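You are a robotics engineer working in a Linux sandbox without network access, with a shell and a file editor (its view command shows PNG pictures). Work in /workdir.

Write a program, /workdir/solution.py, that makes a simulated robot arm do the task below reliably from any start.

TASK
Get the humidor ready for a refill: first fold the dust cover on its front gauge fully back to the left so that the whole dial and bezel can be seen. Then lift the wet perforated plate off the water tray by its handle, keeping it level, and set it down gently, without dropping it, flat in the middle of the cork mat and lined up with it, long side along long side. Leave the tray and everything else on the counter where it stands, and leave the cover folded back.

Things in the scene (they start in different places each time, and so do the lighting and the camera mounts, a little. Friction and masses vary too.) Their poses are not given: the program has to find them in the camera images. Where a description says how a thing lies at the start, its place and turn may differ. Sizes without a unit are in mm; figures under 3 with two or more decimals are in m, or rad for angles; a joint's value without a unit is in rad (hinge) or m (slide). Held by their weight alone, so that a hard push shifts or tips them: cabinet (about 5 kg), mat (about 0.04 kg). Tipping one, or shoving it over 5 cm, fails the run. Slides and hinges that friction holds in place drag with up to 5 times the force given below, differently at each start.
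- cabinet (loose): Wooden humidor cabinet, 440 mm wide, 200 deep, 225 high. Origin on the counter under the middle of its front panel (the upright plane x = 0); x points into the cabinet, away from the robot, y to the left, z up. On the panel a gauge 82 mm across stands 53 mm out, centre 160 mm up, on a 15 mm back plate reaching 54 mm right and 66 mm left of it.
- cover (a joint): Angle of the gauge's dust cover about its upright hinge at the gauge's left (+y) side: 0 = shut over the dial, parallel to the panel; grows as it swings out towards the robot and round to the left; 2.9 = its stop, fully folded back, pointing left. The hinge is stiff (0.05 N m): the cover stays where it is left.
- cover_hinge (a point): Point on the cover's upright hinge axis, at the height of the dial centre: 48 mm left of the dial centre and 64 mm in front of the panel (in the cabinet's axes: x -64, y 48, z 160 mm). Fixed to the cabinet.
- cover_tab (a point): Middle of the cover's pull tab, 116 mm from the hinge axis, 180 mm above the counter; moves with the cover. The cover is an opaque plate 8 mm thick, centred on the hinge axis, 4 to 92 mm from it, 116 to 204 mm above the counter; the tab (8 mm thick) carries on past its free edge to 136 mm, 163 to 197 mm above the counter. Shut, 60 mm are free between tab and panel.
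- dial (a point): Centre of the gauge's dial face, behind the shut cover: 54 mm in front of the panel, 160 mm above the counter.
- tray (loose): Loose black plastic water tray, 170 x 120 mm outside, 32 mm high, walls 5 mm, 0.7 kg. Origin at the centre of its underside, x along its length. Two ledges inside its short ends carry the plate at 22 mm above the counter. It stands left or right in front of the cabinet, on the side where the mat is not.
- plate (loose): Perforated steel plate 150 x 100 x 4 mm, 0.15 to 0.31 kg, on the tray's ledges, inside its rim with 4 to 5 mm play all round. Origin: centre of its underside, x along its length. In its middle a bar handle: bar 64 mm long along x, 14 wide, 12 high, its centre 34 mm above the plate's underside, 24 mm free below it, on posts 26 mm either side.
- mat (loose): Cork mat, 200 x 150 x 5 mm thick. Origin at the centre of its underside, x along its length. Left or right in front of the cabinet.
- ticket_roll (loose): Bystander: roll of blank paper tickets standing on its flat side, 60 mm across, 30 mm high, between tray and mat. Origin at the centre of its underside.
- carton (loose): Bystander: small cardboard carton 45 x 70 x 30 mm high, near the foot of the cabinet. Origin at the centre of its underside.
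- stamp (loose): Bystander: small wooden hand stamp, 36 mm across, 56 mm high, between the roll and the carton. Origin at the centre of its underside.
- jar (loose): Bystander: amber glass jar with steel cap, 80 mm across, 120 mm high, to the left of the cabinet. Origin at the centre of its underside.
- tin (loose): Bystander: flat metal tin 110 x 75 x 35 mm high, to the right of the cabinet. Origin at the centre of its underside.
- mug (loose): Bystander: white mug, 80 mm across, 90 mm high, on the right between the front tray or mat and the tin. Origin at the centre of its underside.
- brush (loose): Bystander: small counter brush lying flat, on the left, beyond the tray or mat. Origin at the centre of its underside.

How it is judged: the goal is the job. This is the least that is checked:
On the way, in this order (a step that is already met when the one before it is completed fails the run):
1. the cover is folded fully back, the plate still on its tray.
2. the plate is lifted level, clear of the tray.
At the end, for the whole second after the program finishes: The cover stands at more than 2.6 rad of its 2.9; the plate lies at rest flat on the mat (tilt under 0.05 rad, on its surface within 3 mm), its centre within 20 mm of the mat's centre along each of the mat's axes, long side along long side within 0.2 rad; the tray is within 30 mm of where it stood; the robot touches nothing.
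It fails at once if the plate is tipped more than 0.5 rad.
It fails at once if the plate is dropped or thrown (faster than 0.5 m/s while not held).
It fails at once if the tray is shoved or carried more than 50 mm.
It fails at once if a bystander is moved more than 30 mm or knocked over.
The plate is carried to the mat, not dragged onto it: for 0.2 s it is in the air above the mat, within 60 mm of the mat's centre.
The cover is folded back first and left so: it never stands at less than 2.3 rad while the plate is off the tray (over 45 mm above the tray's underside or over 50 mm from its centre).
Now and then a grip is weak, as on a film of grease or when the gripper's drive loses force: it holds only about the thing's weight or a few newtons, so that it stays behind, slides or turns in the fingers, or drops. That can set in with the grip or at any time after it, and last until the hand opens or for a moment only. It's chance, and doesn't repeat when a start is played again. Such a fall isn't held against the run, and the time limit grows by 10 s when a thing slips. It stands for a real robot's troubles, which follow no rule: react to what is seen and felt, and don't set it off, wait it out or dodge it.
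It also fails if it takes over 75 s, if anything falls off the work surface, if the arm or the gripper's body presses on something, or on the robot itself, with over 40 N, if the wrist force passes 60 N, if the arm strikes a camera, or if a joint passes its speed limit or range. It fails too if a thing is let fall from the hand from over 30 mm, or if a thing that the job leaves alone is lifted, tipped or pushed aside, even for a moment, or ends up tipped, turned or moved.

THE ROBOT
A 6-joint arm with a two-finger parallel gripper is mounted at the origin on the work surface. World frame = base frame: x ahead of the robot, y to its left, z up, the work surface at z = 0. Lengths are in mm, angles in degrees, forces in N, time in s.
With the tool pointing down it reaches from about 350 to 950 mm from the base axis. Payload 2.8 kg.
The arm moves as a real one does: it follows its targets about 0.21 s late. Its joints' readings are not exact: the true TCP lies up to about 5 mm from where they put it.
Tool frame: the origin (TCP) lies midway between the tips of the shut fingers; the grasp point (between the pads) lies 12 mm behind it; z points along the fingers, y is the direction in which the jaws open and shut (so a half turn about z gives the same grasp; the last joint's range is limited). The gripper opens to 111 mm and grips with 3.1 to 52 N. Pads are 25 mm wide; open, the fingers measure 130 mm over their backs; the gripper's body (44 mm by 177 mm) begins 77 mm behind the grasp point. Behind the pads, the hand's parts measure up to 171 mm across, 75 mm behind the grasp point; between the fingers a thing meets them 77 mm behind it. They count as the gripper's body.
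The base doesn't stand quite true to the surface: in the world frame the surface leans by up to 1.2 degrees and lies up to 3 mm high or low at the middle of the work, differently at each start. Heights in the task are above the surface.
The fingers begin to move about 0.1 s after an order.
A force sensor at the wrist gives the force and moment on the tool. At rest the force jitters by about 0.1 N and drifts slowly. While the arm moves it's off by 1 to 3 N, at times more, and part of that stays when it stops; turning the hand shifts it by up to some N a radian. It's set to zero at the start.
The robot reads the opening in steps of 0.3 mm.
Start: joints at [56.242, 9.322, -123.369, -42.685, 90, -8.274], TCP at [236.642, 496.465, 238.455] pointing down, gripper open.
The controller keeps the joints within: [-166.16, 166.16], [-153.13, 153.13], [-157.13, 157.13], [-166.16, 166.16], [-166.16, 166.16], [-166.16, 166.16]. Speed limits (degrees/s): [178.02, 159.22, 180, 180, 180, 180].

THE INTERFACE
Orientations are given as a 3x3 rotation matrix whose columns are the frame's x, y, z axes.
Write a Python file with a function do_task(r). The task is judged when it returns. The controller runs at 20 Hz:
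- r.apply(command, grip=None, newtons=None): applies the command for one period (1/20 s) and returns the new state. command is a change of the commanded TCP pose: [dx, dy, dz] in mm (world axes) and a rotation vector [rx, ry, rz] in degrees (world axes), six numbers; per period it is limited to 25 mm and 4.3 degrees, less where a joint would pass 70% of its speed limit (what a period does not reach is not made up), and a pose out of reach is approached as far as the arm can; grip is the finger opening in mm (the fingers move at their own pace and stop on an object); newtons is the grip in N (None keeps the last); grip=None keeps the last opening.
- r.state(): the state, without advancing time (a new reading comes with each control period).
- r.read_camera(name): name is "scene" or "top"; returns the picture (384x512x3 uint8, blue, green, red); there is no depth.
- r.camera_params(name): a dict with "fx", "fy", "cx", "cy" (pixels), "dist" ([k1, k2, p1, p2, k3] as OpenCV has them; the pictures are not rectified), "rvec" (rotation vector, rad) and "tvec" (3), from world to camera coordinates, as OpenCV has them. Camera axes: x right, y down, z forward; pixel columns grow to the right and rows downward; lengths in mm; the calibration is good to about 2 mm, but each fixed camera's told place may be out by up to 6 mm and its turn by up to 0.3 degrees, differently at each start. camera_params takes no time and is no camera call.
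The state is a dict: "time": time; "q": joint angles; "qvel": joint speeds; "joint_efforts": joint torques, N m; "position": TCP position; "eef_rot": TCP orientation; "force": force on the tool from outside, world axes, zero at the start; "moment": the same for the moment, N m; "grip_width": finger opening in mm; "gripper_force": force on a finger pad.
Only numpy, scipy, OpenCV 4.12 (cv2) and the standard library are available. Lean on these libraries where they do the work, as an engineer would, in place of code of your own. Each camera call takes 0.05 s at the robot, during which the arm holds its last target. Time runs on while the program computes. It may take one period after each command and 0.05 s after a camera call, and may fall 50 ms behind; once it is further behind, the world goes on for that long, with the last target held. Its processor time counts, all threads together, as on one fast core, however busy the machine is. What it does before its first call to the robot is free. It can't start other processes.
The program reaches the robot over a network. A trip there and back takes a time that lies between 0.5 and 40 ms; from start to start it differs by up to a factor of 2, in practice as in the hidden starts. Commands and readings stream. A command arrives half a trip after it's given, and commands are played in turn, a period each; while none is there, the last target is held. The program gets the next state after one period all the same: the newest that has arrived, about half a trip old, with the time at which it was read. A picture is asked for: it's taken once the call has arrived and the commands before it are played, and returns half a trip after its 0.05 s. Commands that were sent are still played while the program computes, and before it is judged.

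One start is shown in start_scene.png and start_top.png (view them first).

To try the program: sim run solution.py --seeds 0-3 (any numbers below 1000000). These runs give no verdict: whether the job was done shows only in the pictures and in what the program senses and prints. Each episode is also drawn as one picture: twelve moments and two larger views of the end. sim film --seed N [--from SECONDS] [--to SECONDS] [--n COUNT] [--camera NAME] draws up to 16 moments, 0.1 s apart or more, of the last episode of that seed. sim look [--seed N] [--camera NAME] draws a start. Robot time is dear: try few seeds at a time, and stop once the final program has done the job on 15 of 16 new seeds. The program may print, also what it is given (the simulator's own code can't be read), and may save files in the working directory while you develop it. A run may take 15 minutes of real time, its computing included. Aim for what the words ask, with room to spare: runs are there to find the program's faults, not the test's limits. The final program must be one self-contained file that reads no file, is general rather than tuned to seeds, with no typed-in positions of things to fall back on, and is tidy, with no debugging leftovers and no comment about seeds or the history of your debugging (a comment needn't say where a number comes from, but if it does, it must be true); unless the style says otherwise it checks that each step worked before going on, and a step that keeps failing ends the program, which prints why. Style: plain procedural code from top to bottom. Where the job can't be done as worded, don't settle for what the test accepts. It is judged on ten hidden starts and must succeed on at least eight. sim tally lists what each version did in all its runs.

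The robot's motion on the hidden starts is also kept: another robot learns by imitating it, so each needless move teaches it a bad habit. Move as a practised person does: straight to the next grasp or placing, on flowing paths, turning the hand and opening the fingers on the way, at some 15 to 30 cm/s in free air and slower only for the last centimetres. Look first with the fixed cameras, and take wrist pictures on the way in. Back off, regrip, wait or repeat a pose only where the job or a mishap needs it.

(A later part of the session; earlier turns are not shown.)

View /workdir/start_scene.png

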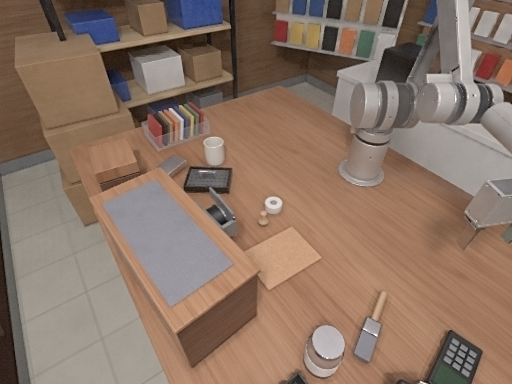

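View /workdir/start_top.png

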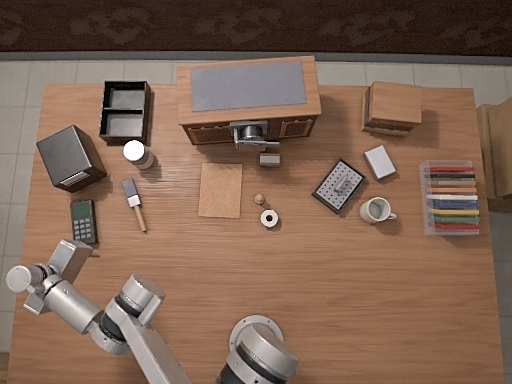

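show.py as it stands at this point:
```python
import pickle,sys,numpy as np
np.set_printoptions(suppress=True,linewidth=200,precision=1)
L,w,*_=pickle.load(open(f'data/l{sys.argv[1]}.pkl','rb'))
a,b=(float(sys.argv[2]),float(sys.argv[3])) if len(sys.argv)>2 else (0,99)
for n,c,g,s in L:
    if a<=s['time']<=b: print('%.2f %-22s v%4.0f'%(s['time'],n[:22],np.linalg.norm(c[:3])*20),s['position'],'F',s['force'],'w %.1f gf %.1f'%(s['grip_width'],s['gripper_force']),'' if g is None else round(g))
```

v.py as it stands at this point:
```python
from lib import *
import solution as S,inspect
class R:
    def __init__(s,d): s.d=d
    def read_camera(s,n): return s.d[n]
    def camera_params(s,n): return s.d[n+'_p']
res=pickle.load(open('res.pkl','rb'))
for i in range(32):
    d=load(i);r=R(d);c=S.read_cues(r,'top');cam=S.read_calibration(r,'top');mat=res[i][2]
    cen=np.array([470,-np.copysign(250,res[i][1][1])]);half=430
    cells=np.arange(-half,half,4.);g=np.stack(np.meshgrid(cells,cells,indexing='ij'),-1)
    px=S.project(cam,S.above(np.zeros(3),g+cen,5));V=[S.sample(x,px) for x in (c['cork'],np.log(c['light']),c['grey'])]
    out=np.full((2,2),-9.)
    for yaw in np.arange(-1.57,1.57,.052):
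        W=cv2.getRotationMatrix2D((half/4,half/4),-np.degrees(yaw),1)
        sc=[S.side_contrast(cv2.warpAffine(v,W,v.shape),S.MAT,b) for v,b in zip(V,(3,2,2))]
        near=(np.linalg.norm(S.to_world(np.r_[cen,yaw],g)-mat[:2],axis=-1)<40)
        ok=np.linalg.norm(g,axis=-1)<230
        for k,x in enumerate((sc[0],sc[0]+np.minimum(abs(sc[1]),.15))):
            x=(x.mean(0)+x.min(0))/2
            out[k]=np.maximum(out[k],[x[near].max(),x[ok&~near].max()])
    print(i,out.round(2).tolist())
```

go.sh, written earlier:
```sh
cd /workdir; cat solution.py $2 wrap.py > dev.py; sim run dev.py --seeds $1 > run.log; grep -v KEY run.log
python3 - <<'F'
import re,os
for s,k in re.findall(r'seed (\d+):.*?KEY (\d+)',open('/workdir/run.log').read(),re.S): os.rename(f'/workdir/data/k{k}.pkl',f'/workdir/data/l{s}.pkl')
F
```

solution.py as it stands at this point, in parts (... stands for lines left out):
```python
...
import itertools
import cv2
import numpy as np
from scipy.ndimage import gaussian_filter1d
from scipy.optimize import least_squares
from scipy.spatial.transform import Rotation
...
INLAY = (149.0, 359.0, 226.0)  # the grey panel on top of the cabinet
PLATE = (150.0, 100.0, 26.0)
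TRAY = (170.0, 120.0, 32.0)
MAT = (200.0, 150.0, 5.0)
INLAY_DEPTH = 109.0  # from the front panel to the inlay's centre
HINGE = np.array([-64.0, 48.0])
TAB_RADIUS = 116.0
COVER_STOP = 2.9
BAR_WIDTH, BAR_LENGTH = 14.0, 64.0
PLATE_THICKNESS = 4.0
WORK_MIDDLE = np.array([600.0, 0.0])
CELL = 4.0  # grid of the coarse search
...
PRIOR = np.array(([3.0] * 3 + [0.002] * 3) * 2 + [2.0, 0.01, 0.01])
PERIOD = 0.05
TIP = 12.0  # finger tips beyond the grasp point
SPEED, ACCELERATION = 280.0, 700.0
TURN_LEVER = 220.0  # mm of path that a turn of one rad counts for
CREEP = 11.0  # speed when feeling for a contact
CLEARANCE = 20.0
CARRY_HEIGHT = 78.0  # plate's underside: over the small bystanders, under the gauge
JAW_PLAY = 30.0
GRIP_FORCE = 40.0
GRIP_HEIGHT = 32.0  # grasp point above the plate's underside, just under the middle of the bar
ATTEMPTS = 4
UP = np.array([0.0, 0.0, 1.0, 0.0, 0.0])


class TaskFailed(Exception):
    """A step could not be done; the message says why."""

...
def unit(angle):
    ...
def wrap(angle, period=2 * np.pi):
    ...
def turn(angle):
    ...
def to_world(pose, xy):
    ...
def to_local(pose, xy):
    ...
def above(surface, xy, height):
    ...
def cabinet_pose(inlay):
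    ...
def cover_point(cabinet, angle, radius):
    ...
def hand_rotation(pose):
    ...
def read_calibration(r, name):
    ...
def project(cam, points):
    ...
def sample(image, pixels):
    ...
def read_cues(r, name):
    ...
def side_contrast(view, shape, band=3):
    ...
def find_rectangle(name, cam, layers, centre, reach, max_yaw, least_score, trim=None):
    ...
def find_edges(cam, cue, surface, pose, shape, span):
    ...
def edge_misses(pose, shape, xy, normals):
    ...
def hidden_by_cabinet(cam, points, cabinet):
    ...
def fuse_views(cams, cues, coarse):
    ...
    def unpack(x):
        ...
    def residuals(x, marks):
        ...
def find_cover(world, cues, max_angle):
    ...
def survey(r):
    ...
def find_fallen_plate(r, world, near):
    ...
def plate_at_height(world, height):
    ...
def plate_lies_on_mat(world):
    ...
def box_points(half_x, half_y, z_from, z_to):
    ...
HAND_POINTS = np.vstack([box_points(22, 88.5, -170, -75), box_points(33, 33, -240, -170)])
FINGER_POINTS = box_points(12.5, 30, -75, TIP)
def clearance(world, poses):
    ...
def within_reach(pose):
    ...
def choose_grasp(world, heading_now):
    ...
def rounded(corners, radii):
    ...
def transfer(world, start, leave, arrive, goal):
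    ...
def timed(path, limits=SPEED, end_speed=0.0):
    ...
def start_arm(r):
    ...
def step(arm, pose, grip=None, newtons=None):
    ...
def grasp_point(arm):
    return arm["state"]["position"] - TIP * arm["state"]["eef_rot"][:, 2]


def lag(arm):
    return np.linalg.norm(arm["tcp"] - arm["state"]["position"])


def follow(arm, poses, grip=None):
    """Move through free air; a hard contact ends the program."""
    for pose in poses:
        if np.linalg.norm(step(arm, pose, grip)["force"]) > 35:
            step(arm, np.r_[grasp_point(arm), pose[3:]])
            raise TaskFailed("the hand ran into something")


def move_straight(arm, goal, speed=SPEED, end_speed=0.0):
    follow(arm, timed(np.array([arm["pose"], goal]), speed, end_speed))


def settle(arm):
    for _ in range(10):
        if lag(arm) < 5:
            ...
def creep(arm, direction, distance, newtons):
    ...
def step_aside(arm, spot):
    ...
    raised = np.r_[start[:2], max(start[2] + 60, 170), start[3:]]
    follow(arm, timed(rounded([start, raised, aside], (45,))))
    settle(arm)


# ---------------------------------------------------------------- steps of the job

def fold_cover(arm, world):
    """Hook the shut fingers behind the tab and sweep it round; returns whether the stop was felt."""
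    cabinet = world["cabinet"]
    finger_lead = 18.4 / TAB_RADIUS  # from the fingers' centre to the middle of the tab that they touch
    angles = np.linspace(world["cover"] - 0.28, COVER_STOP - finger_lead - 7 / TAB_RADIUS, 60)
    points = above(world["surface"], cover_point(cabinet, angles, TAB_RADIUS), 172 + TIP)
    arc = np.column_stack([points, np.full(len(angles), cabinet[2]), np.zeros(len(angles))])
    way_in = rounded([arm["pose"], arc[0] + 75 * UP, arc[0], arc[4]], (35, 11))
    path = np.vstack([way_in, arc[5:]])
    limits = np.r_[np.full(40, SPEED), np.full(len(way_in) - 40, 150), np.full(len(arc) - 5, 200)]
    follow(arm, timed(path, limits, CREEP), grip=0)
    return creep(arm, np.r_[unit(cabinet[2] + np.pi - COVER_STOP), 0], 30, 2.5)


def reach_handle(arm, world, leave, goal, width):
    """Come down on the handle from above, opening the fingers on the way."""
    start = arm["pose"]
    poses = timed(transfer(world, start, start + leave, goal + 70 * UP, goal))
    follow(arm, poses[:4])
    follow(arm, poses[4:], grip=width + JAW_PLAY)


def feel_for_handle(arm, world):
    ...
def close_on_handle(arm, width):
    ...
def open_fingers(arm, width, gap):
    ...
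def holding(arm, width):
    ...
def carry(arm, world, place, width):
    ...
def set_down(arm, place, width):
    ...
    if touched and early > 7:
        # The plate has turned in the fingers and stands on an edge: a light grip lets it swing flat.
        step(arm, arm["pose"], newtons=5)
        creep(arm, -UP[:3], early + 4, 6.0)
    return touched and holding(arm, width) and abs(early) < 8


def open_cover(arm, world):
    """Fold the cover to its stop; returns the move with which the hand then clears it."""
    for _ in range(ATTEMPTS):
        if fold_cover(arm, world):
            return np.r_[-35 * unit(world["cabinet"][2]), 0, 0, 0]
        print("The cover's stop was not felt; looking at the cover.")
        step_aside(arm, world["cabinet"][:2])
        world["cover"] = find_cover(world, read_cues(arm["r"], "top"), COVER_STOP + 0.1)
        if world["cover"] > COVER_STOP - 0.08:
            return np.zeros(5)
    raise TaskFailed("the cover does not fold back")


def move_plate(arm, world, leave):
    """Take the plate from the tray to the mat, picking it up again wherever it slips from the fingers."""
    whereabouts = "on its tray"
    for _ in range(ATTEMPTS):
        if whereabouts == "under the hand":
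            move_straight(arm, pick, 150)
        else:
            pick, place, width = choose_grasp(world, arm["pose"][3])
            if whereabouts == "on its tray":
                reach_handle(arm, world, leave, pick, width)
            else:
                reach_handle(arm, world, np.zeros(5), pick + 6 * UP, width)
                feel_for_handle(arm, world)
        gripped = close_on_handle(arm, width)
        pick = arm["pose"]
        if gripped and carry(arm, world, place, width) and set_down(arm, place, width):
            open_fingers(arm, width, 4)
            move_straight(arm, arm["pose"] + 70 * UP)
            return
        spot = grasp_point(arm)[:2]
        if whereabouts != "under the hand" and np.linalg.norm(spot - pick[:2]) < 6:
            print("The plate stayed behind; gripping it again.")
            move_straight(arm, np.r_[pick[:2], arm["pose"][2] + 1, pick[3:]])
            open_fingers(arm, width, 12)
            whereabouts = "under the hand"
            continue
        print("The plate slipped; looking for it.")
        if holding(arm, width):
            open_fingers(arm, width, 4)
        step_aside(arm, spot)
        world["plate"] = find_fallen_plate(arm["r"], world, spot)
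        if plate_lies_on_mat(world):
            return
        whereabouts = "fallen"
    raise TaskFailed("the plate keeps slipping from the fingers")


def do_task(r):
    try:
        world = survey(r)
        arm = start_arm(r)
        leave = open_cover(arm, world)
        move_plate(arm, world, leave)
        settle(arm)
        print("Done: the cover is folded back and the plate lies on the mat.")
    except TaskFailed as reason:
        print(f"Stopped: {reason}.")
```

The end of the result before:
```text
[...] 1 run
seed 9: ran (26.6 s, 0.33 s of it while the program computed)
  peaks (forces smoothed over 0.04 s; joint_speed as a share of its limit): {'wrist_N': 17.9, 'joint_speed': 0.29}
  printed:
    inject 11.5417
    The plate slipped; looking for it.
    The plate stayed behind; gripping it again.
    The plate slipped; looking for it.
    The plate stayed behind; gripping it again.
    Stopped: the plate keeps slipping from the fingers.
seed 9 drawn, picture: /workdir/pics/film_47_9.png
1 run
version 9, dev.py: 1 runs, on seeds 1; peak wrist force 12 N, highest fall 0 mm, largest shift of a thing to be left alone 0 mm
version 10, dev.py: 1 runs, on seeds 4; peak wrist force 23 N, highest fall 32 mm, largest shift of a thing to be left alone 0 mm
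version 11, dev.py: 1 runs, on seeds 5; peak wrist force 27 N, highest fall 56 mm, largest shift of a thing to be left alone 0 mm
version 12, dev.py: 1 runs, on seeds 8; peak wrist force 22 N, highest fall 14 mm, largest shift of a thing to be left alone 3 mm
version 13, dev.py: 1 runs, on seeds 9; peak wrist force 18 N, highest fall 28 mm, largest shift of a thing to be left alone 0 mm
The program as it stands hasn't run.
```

```bash
cd /workdir; python3 show.py 9 15 30 | awk 'NR%3==0'; cat > v.py <<'E'
import pickle,cv2,numpy as np,solution as S
L,w,pics,top,scene=pickle.load(open('data/l9.pkl','rb'))
class R:
    def __init__(s,im): s.im=im
    def read_camera(s,n): return s.im
o=[]
for n,im in pics[2:]:
    p=S.find_fallen_plate(R(im),w,np.array([450.,-50]));print(p)
    im=cv2.resize(im,None,fx=4,fy=4,interpolation=cv2.INTER_CUBIC)
    for u in S.project(w['top'],S.above(w['surface'],S.to_world(p,np.array([[1,1],[1,-1],[-1,-1],[-1,1]])*[75,50]),26)): cv2.circle(im,tuple((u*4+1.5).astype(int)),3,(0,255,0),-1)
    o.append(im[500:1150,650:1500])
cv2.imwrite('pics/a.png',np.hstack(o))
E
python3 v.py
```

View /workdir/pics/a.png

View /workdir/pics/film_47_9.png

```text
15.11 reach_handle.follow    v 117 [466.8 -74.   98.8] F [-0.   0.3  0.1] w 43.9 gf 0.0 44
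15.26 reach_handle.follow    v  18 [465.4 -70.3  71.2] F [-0.3 -0.3 -1.2] w 43.9 gf 0.0 44
15.41 feel_for_handle.creep  v  11 [464.3 -69.2  56.5] F [-0.4 -0.4 -0.8] w 43.9 gf 0.0 
15.56 feel_for_handle.creep  v 137 [465.4 -69.   53.6] F [-4.1 -1.1 12.3] w 43.9 gf 5.8 
15.71 move_straight.follow   v  67 [466.  -68.9  54. ] F [-0.3 -1.7  1.7] w 43.9 gf 1.0 
15.86 move_straight.follow   v  38 [462.7 -67.8  57.3] F [-0.3 -0.7 -0.4] w 43.9 gf 0.0 
16.01 close_on_handle.settle v   0 [462.1 -66.8  67.8] F [-0.7 -0.4  0.1] w 43.9 gf 0.0 
16.16 close_on_handle        v   0 [461.5 -66.3  71.9] F [-0.4 -0.3  0.1] w 41.9 gf 0.0 34
16.31 close_on_handle        v   0 [460.2 -65.9  70.9] F [-0.4 -0.1 -0.1] w 33.6 gf 0.0 26
16.46 close_on_handle        v   0 [459.8 -65.8  70.6] F [-0.3 -0.2 -0.2] w 25.9 gf 0.0 19
16.61 close_on_handle        v   0 [459.7 -65.8  70.5] F [-0.2 -0.3 -0.2] w 18.3 gf 0.0 0
16.76 close_on_handle        v   0 [459.7 -65.7  70.5] F [-0.5 -0.7 -0.2] w 7.6 gf 0.0 0
16.91 close_on_handle        v   0 [459.7 -65.7  70.5] F [-0.3 -0.5 -0.3] w 0.3 gf 0.0 0
17.06 close_on_handle        v   0 [459.8 -65.8  70.8] F [-0.2 -0.4 -0.3] w 0.3 gf 0.0 0
17.21 close_on_handle        v   0 [460.  -65.8  71.2] F [-0.3 -0.4 -0.2] w 0.3 gf 0.0 0
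17.36 move_straight.follow   v  10 [460.  -65.8  71.2] F [-0.3 -0.5 -0.3] w 0.3 gf 0.0 
17.51 open_fingers           v   0 [459.8 -65.8  71.4] F [-0.3 -0.4 -0.1] w 2.4 gf 0.0 44
17.66 open_fingers           v   0 [460.  -65.8  72.1] F [-0.3 -0.3  0.2] w 18.7 gf 0.0 44
17.81 move_straight.follow   v  10 [459.9 -65.8  72.1] F [-0.4 -0.3  0.1] w 37.0 gf 0.0 
17.96 close_on_handle        v   0 [459.9 -65.8  72.1] F [-0.3 -0.4  0. ] w 43.6 gf 0.0 36
18.11 close_on_handle        v   0 [459.9 -65.8  72.1] F [-0.3 -0.3  0. ] w 36.0 gf 0.0 29
18.26 close_on_handle        v   0 [459.8 -66.   72.1] F [-0.3 -0.4 -0. ] w 28.4 gf 0.0 22
18.41 close_on_handle        v   0 [459.7 -65.9  71.8] F [-0.3 -0.4 -0.1] w 20.8 gf 0.0 14
18.56 close_on_handle        v   0 [459.6 -65.9  71. ] F [-0.1 -0.2  0.1] w 12.8 gf 0.0 0
18.71 close_on_handle        v   0 [459.6 -65.9  70.8] F [-0.2 -0.3 -0.2] w 1.0 gf 0.0 0
18.86 close_on_handle        v   0 [459.7 -65.9  70.9] F [-0.4 -0.  -0.2] w 0.3 gf 0.0 0
19.01 close_on_handle        v   0 [459.8 -66.   70.9] F [-0.3 -0.2 -0.1] w 0.3 gf 0.0 0
19.16 step_aside.follow      v  19 [459.8 -66.   70.9] F [-0.3 -0.3 -0.2] w 0.3 gf 0.0 
19.31 step_aside.follow      v 120 [459.8 -66.   71. ] F [-0.2 -0.3 -0.4] w 0.3 gf 0.0 
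19.46 step_aside.follow      v 223 [457.1 -65.1  75.8] F [-0.1  0.3 -0.9] w 0.3 gf 0.0 
19.61 step_aside.follow      v 208 [454.3 -64.2  96.2] F [-1.8 -0.5 -1.2] w 0.3 gf 0.0 
19.76 step_aside.follow      v 218 [456.2 -66.6 127.9] F [0.3 0.3 0.9] w 0.3 gf 0.0 
19.91 step_aside.follow      v 278 [455.4 -81.2 155.4] F [-0.1  0.2  0.2] w 0.3 gf 0.0 
20.06 step_aside.follow      v 278 [ 451.9 -109.   175.5] F [ 0.6  0.1 -0.6] w 0.3 gf 0.0 
20.21 step_aside.follow      v 278 [ 447.4 -143.7  193.2] F [ 0.5 -0.5  0.3] w 0.3 gf 0.0 
20.36 step_aside.follow      v 258 [ 442.8 -180.4  210.8] F [-0.4  0.6 -0.6] w 0.3 gf 0.0 
20.51 step_aside.follow      v 155 [ 438.2 -216.5  228.1] F [ 0.7 -1.4 -0.1] w 0.3 gf 0.0 
20.66 step_aside.follow      v  51 [ 434.1 -245.6  241.8] F [ 0.2 -0.7  0.4] w 0.3 gf 0.0 
20.81 step_aside.settle      v   0 [ 431.6 -264.3  251.3] F [-0.3 -0.4  0.1] w 0.3 gf 0.0 
20.96 step_aside.settle      v   0 [ 430.5 -272.   255.9] F [-0.4 -1.  -0.2] w 0.3 gf 0.0 
21.18 reach_handle.follow    v  86 [ 430.2 -274.5  257.7] F [-0.5 -0.1 -0.5] w 0.3 gf 0.0 
21.32 reach_handle.follow    v 190 [ 430.5 -274.1  257.6] F [-0.4 -1.3 -0.3] w 0.3 gf 0.0 44
21.48 reach_handle.follow    v 278 [ 433.4 -259.9  250.6] F [-1.4 -0.8  0.1] w 12.8 gf 0.0 44
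21.62 reach_handle.follow    v 278 [ 438.6 -233.4  233.4] F [-1.   0.  -0.4] w 31.1 gf 0.0 44
21.77 reach_handle.follow    v 278 [ 444.8 -201.3  211.6] F [-0.4 -0.4  0.3] w 43.3 gf 0.0 44
21.93 reach_handle.follow    v 278 [ 451.1 -167.5  188.9] F [-0.3  0.3  0.2] w 43.9 gf 0.0 44
22.07 reach_handle.follow    v 221 [ 457.4 -133.3  166. ] F [-0.2 -0.4 -0.4] w 43.9 gf 0.0 44
22.23 reach_handle.follow    v 203 [ 462.9 -102.1  143.5] F [ 0.   0.1 -0.5] w 43.9 gf 0.0 44
22.38 reach_handle.follow    v 191 [467.  -82.1 119.5] F [-0.5  0.5  1.3] w 43.9 gf 0.0 44
22.52 reach_handle.follow    v  86 [468.  -73.8  89.8] F [0.3 0.1 0. ] w 43.9 gf 0.0 44
22.68 feel_for_handle.creep  v  11 [466.3 -71.2  64.8] F [-0.3 -0.3 -1.2] w 43.9 gf 0.0 
22.82 feel_for_handle.creep  v  11 [465.9 -70.4  54.6] F [-0.6 -0.4  0.1] w 43.9 gf 0.0 
22.98 feel_for_handle.creep  v 135 [467. -70.  53.] F [-4.2 -1.  11.8] w 43.9 gf 5.6 
23.12 move_straight.follow   v  67 [467.5 -70.   53.2] F [-0.7 -2.4  2.9] w 43.9 gf 1.6 
23.27 move_straight.follow   v  38 [464.  -68.8  56.2] F [-0.3 -0.4 -0.5] w 43.9 gf 0.0 
23.43 close_on_handle.settle v   0 [463.5 -67.9  66.9] F [-0.3 -0.4  0. ] w 43.9 gf 0.0 
23.57 close_on_handle        v   0 [463.  -67.5  71.2] F [-0.1 -0.6  0.3] w 41.9 gf 0.0 34
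23.73 close_on_handle        v   0 [461.7 -67.   70.2] F [-0.2 -0.3 -0. ] w 33.6 gf 0.0 26
23.88 close_on_handle        v   0 [461.3 -66.8  69.9] F [-0.2 -0.4 -0.1] w 25.9 gf 0.0 19
24.02 close_on_handle        v   0 [461.2 -66.7  69.8] F [-0.1 -0.5  0. ] w 18.3 gf 0.0 0
24.18 close_on_handle        v   0 [461.2 -66.7  69.8] F [-0.3 -0.5  0. ] w 7.6 gf 0.0 0
24.32 close_on_handle        v   0 [461.2 -66.7  69.8] F [-0.  -0.4 -0. ] w 0.3 gf 0.0 0
24.48 close_on_handle        v   0 [461.4 -66.8  70.3] F [-0.2 -0.4 -0.1] w 0.3 gf 0.0 0
24.62 close_on_handle        v   0 [461.5 -66.8  70.5] F [-0.3 -0.3 -0.1] w 0.3 gf 0.0 0
24.77 move_straight.follow   v  10 [461.5 -66.8  70.5] F [ 0.  -0.4  0. ] w 0.3 gf 0.0 
24.93 open_fingers           v   0 [461.3 -66.7  70.7] F [-0.4 -0.4 -0.4] w 2.4 gf 0.0 44
25.07 open_fingers           v   0 [461.5 -66.8  71.4] F [-0.4 -0.4 -0.2] w 18.7 gf 0.0 44
[ 4.63766618e+02 -7.57228681e+01  7.77579287e-02]
[ 4.64741735e+02 -6.85931791e+01  1.06213567e-01]
```

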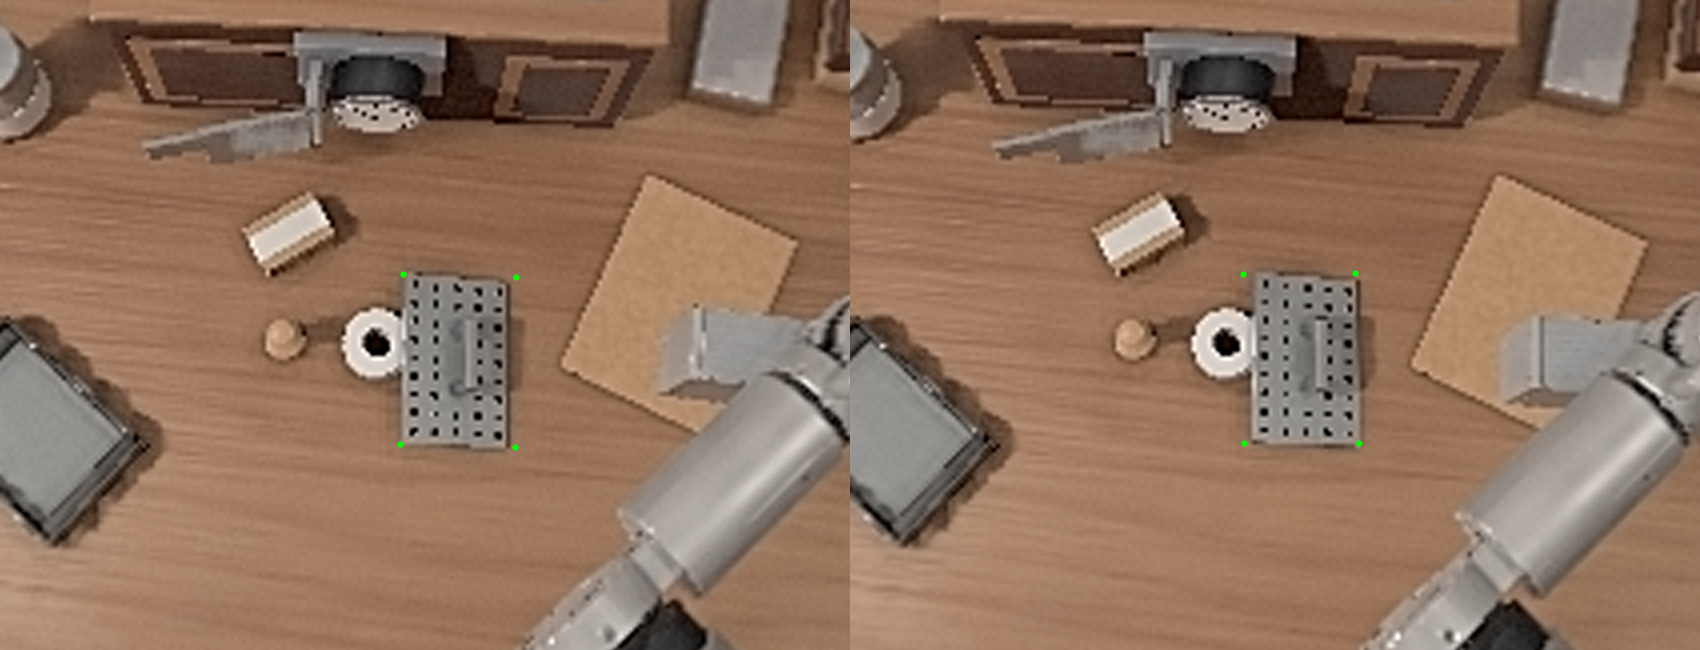

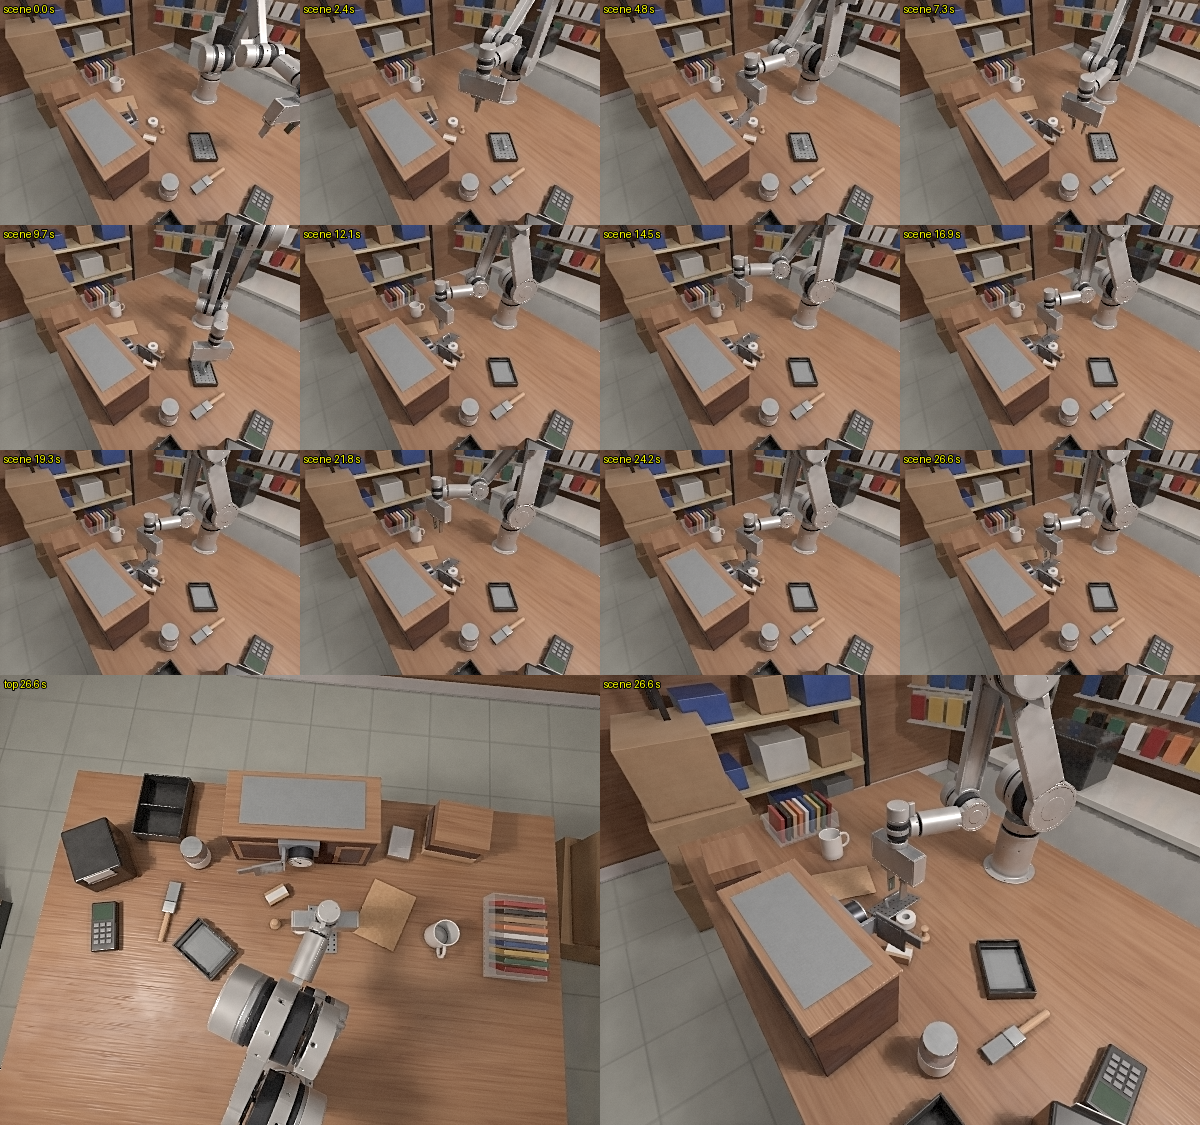

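```bash
cd /workdir; python3 - <<'E'
s=open('solution.py').read()
def rep(a,b):
    global s
    assert s.count(a)==1,a
    s=s.replace(a,b)
a=s.index('def reach_handle')
s=s[:a]+'''def open_cover(arm, world):
    """Fold the cover to its stop; returns the move with which the hand then clears it."""
    for _ in range(ATTEMPTS):
        if sweep_cover(arm, world):
            return np.r_[-35 * unit(world["cabinet"][2]), 0, 0, 0]
        print("The cover's stop was not felt; looking at the cover.")
        step_aside(arm, world["cabinet"][:2])
        world["cover"] = find_cover(world, read_cues(arm["r"], "top"), COVER_STOP + 0.1)
        if world["cover"] > COVER_STOP - 0.08:
            return np.zeros(5)
    raise TaskFailed("the cover does not fold back")


def reach_handle(arm, world, leave, goal, opening):
    """Come down on the handle from above, opening the fingers on the way."""
    start = arm["pose"]
    poses = timed(transfer(world, start, start + leave, goal + 70 * UP, goal))
    follow(arm, poses[:4])
    follow(arm, poses[4:], grip=opening)


def feel_for_plate(arm, world):
    """Touch a fallen plate with the open finger tips to learn its height, and rise to its bar."""
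    if not creep(arm, -UP[:3], 65, 2.0):
        raise TaskFailed("the plate is not where it was seen")
    pose = arm["pose"]
    face = pose[2] - TIP * np.cos(pose[4]) - 12.5 * abs(np.sin(pose[4]))
    plate = plate_at_height(world, face - above(world["surface"], pose[:2], 0)[2])
    # On a leaning plate the high side is touched, so the hand rises less than for a level one.
    move_straight(arm, np.r_[plate[:2], face - PLATE_THICKNESS + GRIP_HEIGHT - 7, pose[3:]])


def holding(arm, width):
    return arm["state"]["grip_width"] > width - 4


def close_on_handle(arm, width, newtons):
    """Close the fingers, centring the hand on the bar if one finger meets it early; returns whether it is held."""
    settle(arm)
    jaw_axis = arm["axes"][:, 1]
    side_forces = [arm["state"]["force"] @ jaw_axis]
    for opening in np.arange(arm["state"]["grip_width"] - 5, width - 8, -2.5):
        state = step(arm, arm["pose"], grip=opening, newtons=LIGHT_GRIP)
        side_forces.append(state["force"] @ jaw_axis)
        push, gap = side_forces[-1] - np.median(side_forces[-6:-1]), (state["grip_width"] - width) / 2
        if gap < 4:
            break
        if abs(push) > 0.6 and state["gripper_force"] > 0.35:
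            shift = np.r_[np.copysign(gap, push) * jaw_axis, 0, 0]
            for pose in arm["pose"] + np.outer((0.6, 1, 1, 1, 1, 1), shift):
                step(arm, pose)
            break
    for _ in range(14):
        state = step(arm, arm["pose"], grip=0, newtons=newtons)
        if not holding(arm, width):
            break
        if state["gripper_force"] > 0.7 * newtons and state["grip_width"] < width + 6:
            return True
    return False


def open_fingers(arm, width, gap):
    """Open the fingers, and wait until they stand a gap wider than the bar."""
    for _ in range(24):
        if step(arm, arm["pose"], grip=width + JAW_PLAY)["grip_width"] > width + gap:
            break


def carry(arm, world, hover, width):
    """Lift the plate and take it, level, to just over the mat; returns whether it is still held."""
    start = arm["pose"]
    leave, arrive = (np.r_[above(world["surface"], pose[:2], CARRY_HEIGHT + GRIP_HEIGHT), pose[3:]]
                     for pose in (start, hover))
    path = transfer(world, start, leave, arrive, hover)
    lifted, to_go = (np.linalg.norm(path[:, :3] - end[:3], axis=1) for end in (start, hover))
    limits = np.minimum(np.interp(lifted, (3, 20, 60), (18, 110, 260)), np.interp(to_go, (12, 80), (90, 260)))
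    for pose in timed(path, limits, CREEP):
        follow(arm, [pose], newtons=FIRM_GRIP if grasp_point(arm)[2] > start[2] + 15 else None)
        if not holding(arm, width):
            return False
    return True


def set_down(arm, place, width):
    """Lower the plate until the mat bears it; returns whether it arrived in the hand at the mat's height."""
    touched = creep(arm, -UP[:3], arm["pose"][2] - place[2] + 20, 2.0)
    early = grasp_point(arm)[2] - place[2]
    if touched and early > 7:
        # The plate has turned in the fingers and stands on an edge: a loose grip lets it swing flat.
        step(arm, arm["pose"], newtons=5)
        creep(arm, -UP[:3], early + 8, 6.0)
    return touched and holding(arm, width) and abs(early) < 8


def move_plate(arm, world, leave):
    """Take the plate from the tray to the mat, picking it up again wherever it slips from the fingers."""
    fallen = stayed = False
    for _ in range(ATTEMPTS):
        if stayed:
            open_fingers(arm, width, 16)
            move_straight(arm, pick, 150)
        elif fallen:
            pick, place, width = choose_grasp(world, arm["pose"][3])
            reach_handle(arm, world, np.zeros(5), pick + 8 * UP, min(width + 52, 110))
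            feel_for_plate(arm, world)
        else:
            pick, place, width = choose_grasp(world, arm["pose"][3])
            reach_handle(arm, world, leave, pick, width + JAW_PLAY)

        # A fallen plate may lean on something; a light first grip lifts it off without levering.
        gripped = close_on_handle(arm, width, LIGHT_GRIP if fallen else FIRM_GRIP)
        met_bar, pick = holding(arm, width), arm["pose"]
        hover = place + (18 if fallen else 7) * UP
        placed = gripped and carry(arm, world, hover, width) and set_down(arm, place, width)
        if placed and not fallen:
            open_fingers(arm, width, 4)
            move_straight(arm, arm["pose"] + 70 * UP)
            return

        spot = grasp_point(arm)[:2]
        stayed = met_bar and not (placed or stayed) and np.linalg.norm(spot - pick[:2]) < 6
        if stayed:
            print("The plate stayed behind; gripping it again.")
            move_straight(arm, np.r_[pick[:2], arm["pose"][2] + 1, pick[3:]])
            continue
        print("Looking where the plate lies.")
        if holding(arm, width):
            open_fingers(arm, width, 4)
        step_aside(arm, spot)
        world["plate"] = find_fallen_plate(arm["r"], world, spot)
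        if plate_lies_on_mat(world):
            return
        fallen = True
    raise TaskFailed("the plate keeps slipping from the fingers")


def do_task(r):
    try:
        world = survey(r)
        arm = start_arm(r)
        leave = open_cover(arm, world)
        move_plate(arm, world, leave)
        settle(arm)
        print("Done: the cover is folded back and the plate lies on the mat.")
    except TaskFailed as reason:
        print(f"Stopped: {reason}.")
'''
rep('def fold_cover','def sweep_cover')
rep('GRIP_FORCE = 40.0','LIGHT_GRIP, FIRM_GRIP = 10.0, 40.0')
rep('ATTEMPTS = 4','ATTEMPTS = 5')
rep('def follow(arm, poses, grip=None):','def follow(arm, poses, grip=None, newtons=None):')
rep('step(arm, pose, grip)[','step(arm, pose, grip, newtons)[')
rep('''speed=SPEED, end_speed=0.0):
    follow(arm, timed(np.array([arm["pose"], goal]), speed, end_speed))''','''speed=SPEED):
    follow(arm, timed(np.array([arm["pose"], goal]), speed))''')
open('solution.py','w').write(s)
E
sed -i "s/L\['place'\]/L['hover']/" inj.py; sed -i "s/fold_cover/sweep_cover/; s/'fold'/'sweep'/" chk.py
t(){ (cat inj.py; echo "COND=lambda d,e: $2"; echo "HOLD=$3") > inj2.py; bash go.sh $1 inj2.py; }
t 9 'd>290' 4; t 3 'd>260' 4; t 7 'd>45' 4; sim tally | tail -4;  python3 show.py 9 15 30 | grep -E 'close|set_d|carry' | awk 'NR%2==0' | head -50
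```

```text
seed 9: ran (26.05 s, 0.38 s of it while the program computed)
  peaks (forces smoothed over 0.04 s; joint_speed as a share of its limit): {'wrist_N': 12.91, 'joint_speed': 0.29}
  printed:
    inject 11.6
    Looking where the plate lies.
    Looking where the plate lies.
    Done: the cover is folded back and the plate lies on the mat.
seed 9 drawn, picture: /workdir/pics/film_48_9.png
1 run
seed 3: ran (40.15 s, 0.46 s of it while the program computed)
  peaks (forces smoothed over 0.04 s; joint_speed as a share of its limit): {'wrist_N': 31.9, 'joint_speed': 0.41}
  printed:
    inject 12.175
    Looking where the plate lies.
    Looking where the plate lies.
    Looking where the plate lies.
    Done: the cover is folded back and the plate lies on the mat.
seed 3 drawn, picture: /workdir/pics/film_49_3.png
1 run
seed 7: ran (26.53 s, 0.33 s of it while the program computed)
  peaks (forces smoothed over 0.04 s; joint_speed as a share of its limit): {'wrist_N': 20.01, 'joint_speed': 0.31}
  printed:
    inject 10.4417
    Looking where the plate lies.
    Looking where the plate lies.
    Done: the cover is folded back and the plate lies on the mat.
seed 7 drawn, picture: /workdir/pics/film_50_7.png
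1 run
version 14, dev.py: 1 runs, on seeds 9; peak wrist force 13 N, highest fall 28 mm, largest shift of a thing to be left alone 1 mm
version 15, dev.py: 1 runs, on seeds 3; peak wrist force 32 N, highest fall 33 mm, largest shift of a thing to be left alone 19 mm
version 16, dev.py: 1 runs, on seeds 7; peak wrist force 20 N, highest fall 26 mm, largest shift of a thing to be left alone 0 mm
The program as it stands hasn't run.
17.37 close_on_handle.settle v   0 [459.1 -71.4  39.6] F [-0.2 -0.8 -0.5] w 66.1 gf 0.0 
17.47 close_on_handle        v   0 [460.8 -72.   44.8] F [ 0.  -0.2  0.6] w 66.1 gf 0.0 61
17.57 close_on_handle        v   0 [461.4 -72.2  46.9] F [-0.1 -0.5 -0.1] w 64.0 gf 0.0 56
17.67 close_on_handle        v   0 [461.1 -72.1  46.8] F [-0.4 -0.4 -0.1] w 58.1 gf 0.0 51
17.77 close_on_handle        v   0 [460.8 -72.2  46.5] F [-0.2 -0.4  0.1] w 52.9 gf 0.0 46
17.87 close_on_handle        v   0 [460.  -72.   46.2] F [-0.7 -1.4  0.6] w 48.1 gf 0.5 41
17.97 close_on_handle        v 136 [459.5 -71.9  46. ] F [-0.6 -1.1  1.1] w 42.9 gf 0.5 
18.07 close_on_handle        v   0 [458.5 -73.9  45.6] F [ 0.2 -0.2 -0.5] w 41.2 gf 0.0 
18.17 close_on_handle        v   0 [457.  -79.8  45.3] F [-1.2 -0.6 -0.3] w 41.2 gf 0.0 
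18.27 close_on_handle        v   0 [456.  -83.9  45. ] F [-0.7 -0.5  0.1] w 41.2 gf 0.0 0
18.37 close_on_handle        v   0 [457.  -86.3  45.5] F [-0.4 -0.5 -0.1] w 34.3 gf 0.0 0
18.47 close_on_handle        v   0 [457.8 -87.5  45.8] F [-0.4 -0.3  0.1] w 22.8 gf 0.0 0
18.57 close_on_handle        v   0 [458.2 -88.   46. ] F [-0.3 -0.2 -1.2] w 15.9 gf 9.4 0
18.67 carry.follow           v   9 [458.4 -88.3  46. ] F [-0.4 -0.2 -1.7] w 15.9 gf 9.3 
18.77 carry.follow           v  18 [458.3 -88.4  46. ] F [-0.3 -0.4 -1.6] w 15.9 gf 9.3 
18.87 carry.follow           v  24 [458.3 -88.4  46.8] F [-0.3  0.1 -1.8] w 15.6 gf 9.0 
18.97 carry.follow           v  41 [458.7 -88.6  48.7] F [-0.3 -0.  -1.6] w 14.9 gf 9.3 
19.07 carry.follow           v  70 [458.8 -88.7  51.1] F [-0.3 -0.7 -2. ] w 14.9 gf 9.2 
19.17 carry.follow           v 116 [459.  -88.6  54.9] F [-0.9 -0.7 -2.1] w 14.9 gf 9.3 
19.27 carry.follow           v 147 [458.9 -88.5  61.1] F [-0.2 -0.2 -2.1] w 14.9 gf 9.2 
19.37 carry.follow           v 121 [458.5 -88.6  70.7] F [-0.6 -0.2 -1.7] w 14.5 gf 37.9 
19.47 carry.follow           v 150 [460.1 -91.5  83. ] F [ 0.   0.5 -1.6] w 14.5 gf 37.9 
19.57 carry.follow           v 214 [464.1 -98.3  93.9] F [-0.8 -0.5 -1.4] w 14.5 gf 37.9 
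19.67 carry.follow           v 242 [ 469.8 -109.9  100.2] F [-0.7 -0.1 -1.1] w 14.5 gf 37.9 
19.77 carry.follow           v 242 [ 477.3 -126.6  103.3] F [-0.3  0.3 -1.1] w 14.5 gf 37.9 
19.87 carry.follow           v 242 [ 487.  -146.8  106.6] F [-0.8  0.8 -1. ] w 14.5 gf 37.9 
19.97 carry.follow           v 242 [ 496.3 -168.1  107.2] F [-0.9 -0.3 -1.1] w 14.5 gf 37.9 
20.07 carry.follow           v 219 [ 505.7 -189.8  107. ] F [ 0.1 -0.2 -2.7] w 14.5 gf 37.9 
20.17 carry.follow           v 172 [ 515.  -211.4  107. ] F [ 1.  -0.2 -1.8] w 14.5 gf 37.9 
20.27 carry.follow           v 125 [ 523.7 -231.5  107. ] F [-0.  -0.7 -2. ] w 14.5 gf 37.9 
20.37 carry.follow           v 132 [ 530.9 -248.1  105.5] F [-0.7 -0.3 -1.3] w 14.5 gf 37.9 
20.47 carry.follow           v 127 [ 535.6 -259.7   99.4] F [ 1.2 -1.   0.1] w 14.5 gf 37.9 
20.57 carry.follow           v  99 [ 536.3 -264.9   85.8] F [-0.2 -0.1 -2. ] w 14.5 gf 37.8 
20.67 carry.follow           v  88 [ 537.  -267.5   73. ] F [-0.1 -0.6 -1.3] w 14.5 gf 37.8 
20.77 carry.follow           v  29 [ 538.  -269.    62.5] F [-0.1 -1.1 -1.9] w 14.5 gf 37.9 
20.87 set_down.creep         v  11 [ 538.2 -269.4   53.3] F [-0.2 -0.1 -1.7] w 14.5 gf 37.8 
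20.97 set_down.creep         v 153 [ 539.8 -270.    49.3] F [-0.1  5.2 12.6] w 14.2 gf 36.5 
21.07 set_down.creep         v  11 [ 539.4 -269.8   47.4] F [ 0.4  0.  -1. ] w 14.5 gf 4.8 
21.17 set_down.creep         v  11 [ 539.4 -269.9   47.4] F [-0.5 -0.1 -2. ] w 14.5 gf 4.8 
21.27 set_down.creep         v  11 [ 539.8 -270.2   48.7] F [-0.5 -0.3 -1.8] w 14.5 gf 4.8 
21.37 set_down.creep         v  11 [ 540.  -270.3   49.5] F [-0.7 -0.3 -1.8] w 14.5 gf 4.8 
21.47 set_down.creep         v  11 [ 539.9 -270.2   49.4] F [-0.5 -0.1 -1.8] w 14.5 gf 4.8 
21.57 set_down.creep         v  11 [ 539.9 -270.2   49.4] F [-0.2 -0.  -1.8] w 14.5 gf 4.8 
21.67 set_down.creep         v  11 [ 539.6 -270.8   49.4] F [-0.5 -0.3 -1.5] w 14.5 gf 4.8 
21.77 set_down.creep         v  11 [ 539.1 -270.8   48.3] F [-0.6 -0.1 -1.9] w 14.5 gf 4.8 
21.87 set_down.creep         v  11 [ 539.1 -270.8   46.4] F [-0.4  0.2  0.1] w 14.5 gf 4.7 
21.97 set_down.creep         v  11 [ 538.8 -270.6   44.2] F [-0.2  0.2 -0.2] w 14.2 gf 4.8 
22.07 set_down.creep         v  11 [ 538.7 -270.5   42.6] F [0.1 0.1 0.1] w 13.8 gf 4.9 
22.17 set_down.creep         v  11 [ 538.6 -270.5   41.4] F [-0.3  0.2  0.1] w 13.8 gf 5.0 
22.27 set_down.creep         v  11 [ 538.6 -270.5   40.3] F [-0.3  0.5  0.4] w 13.8 gf 5.0
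```

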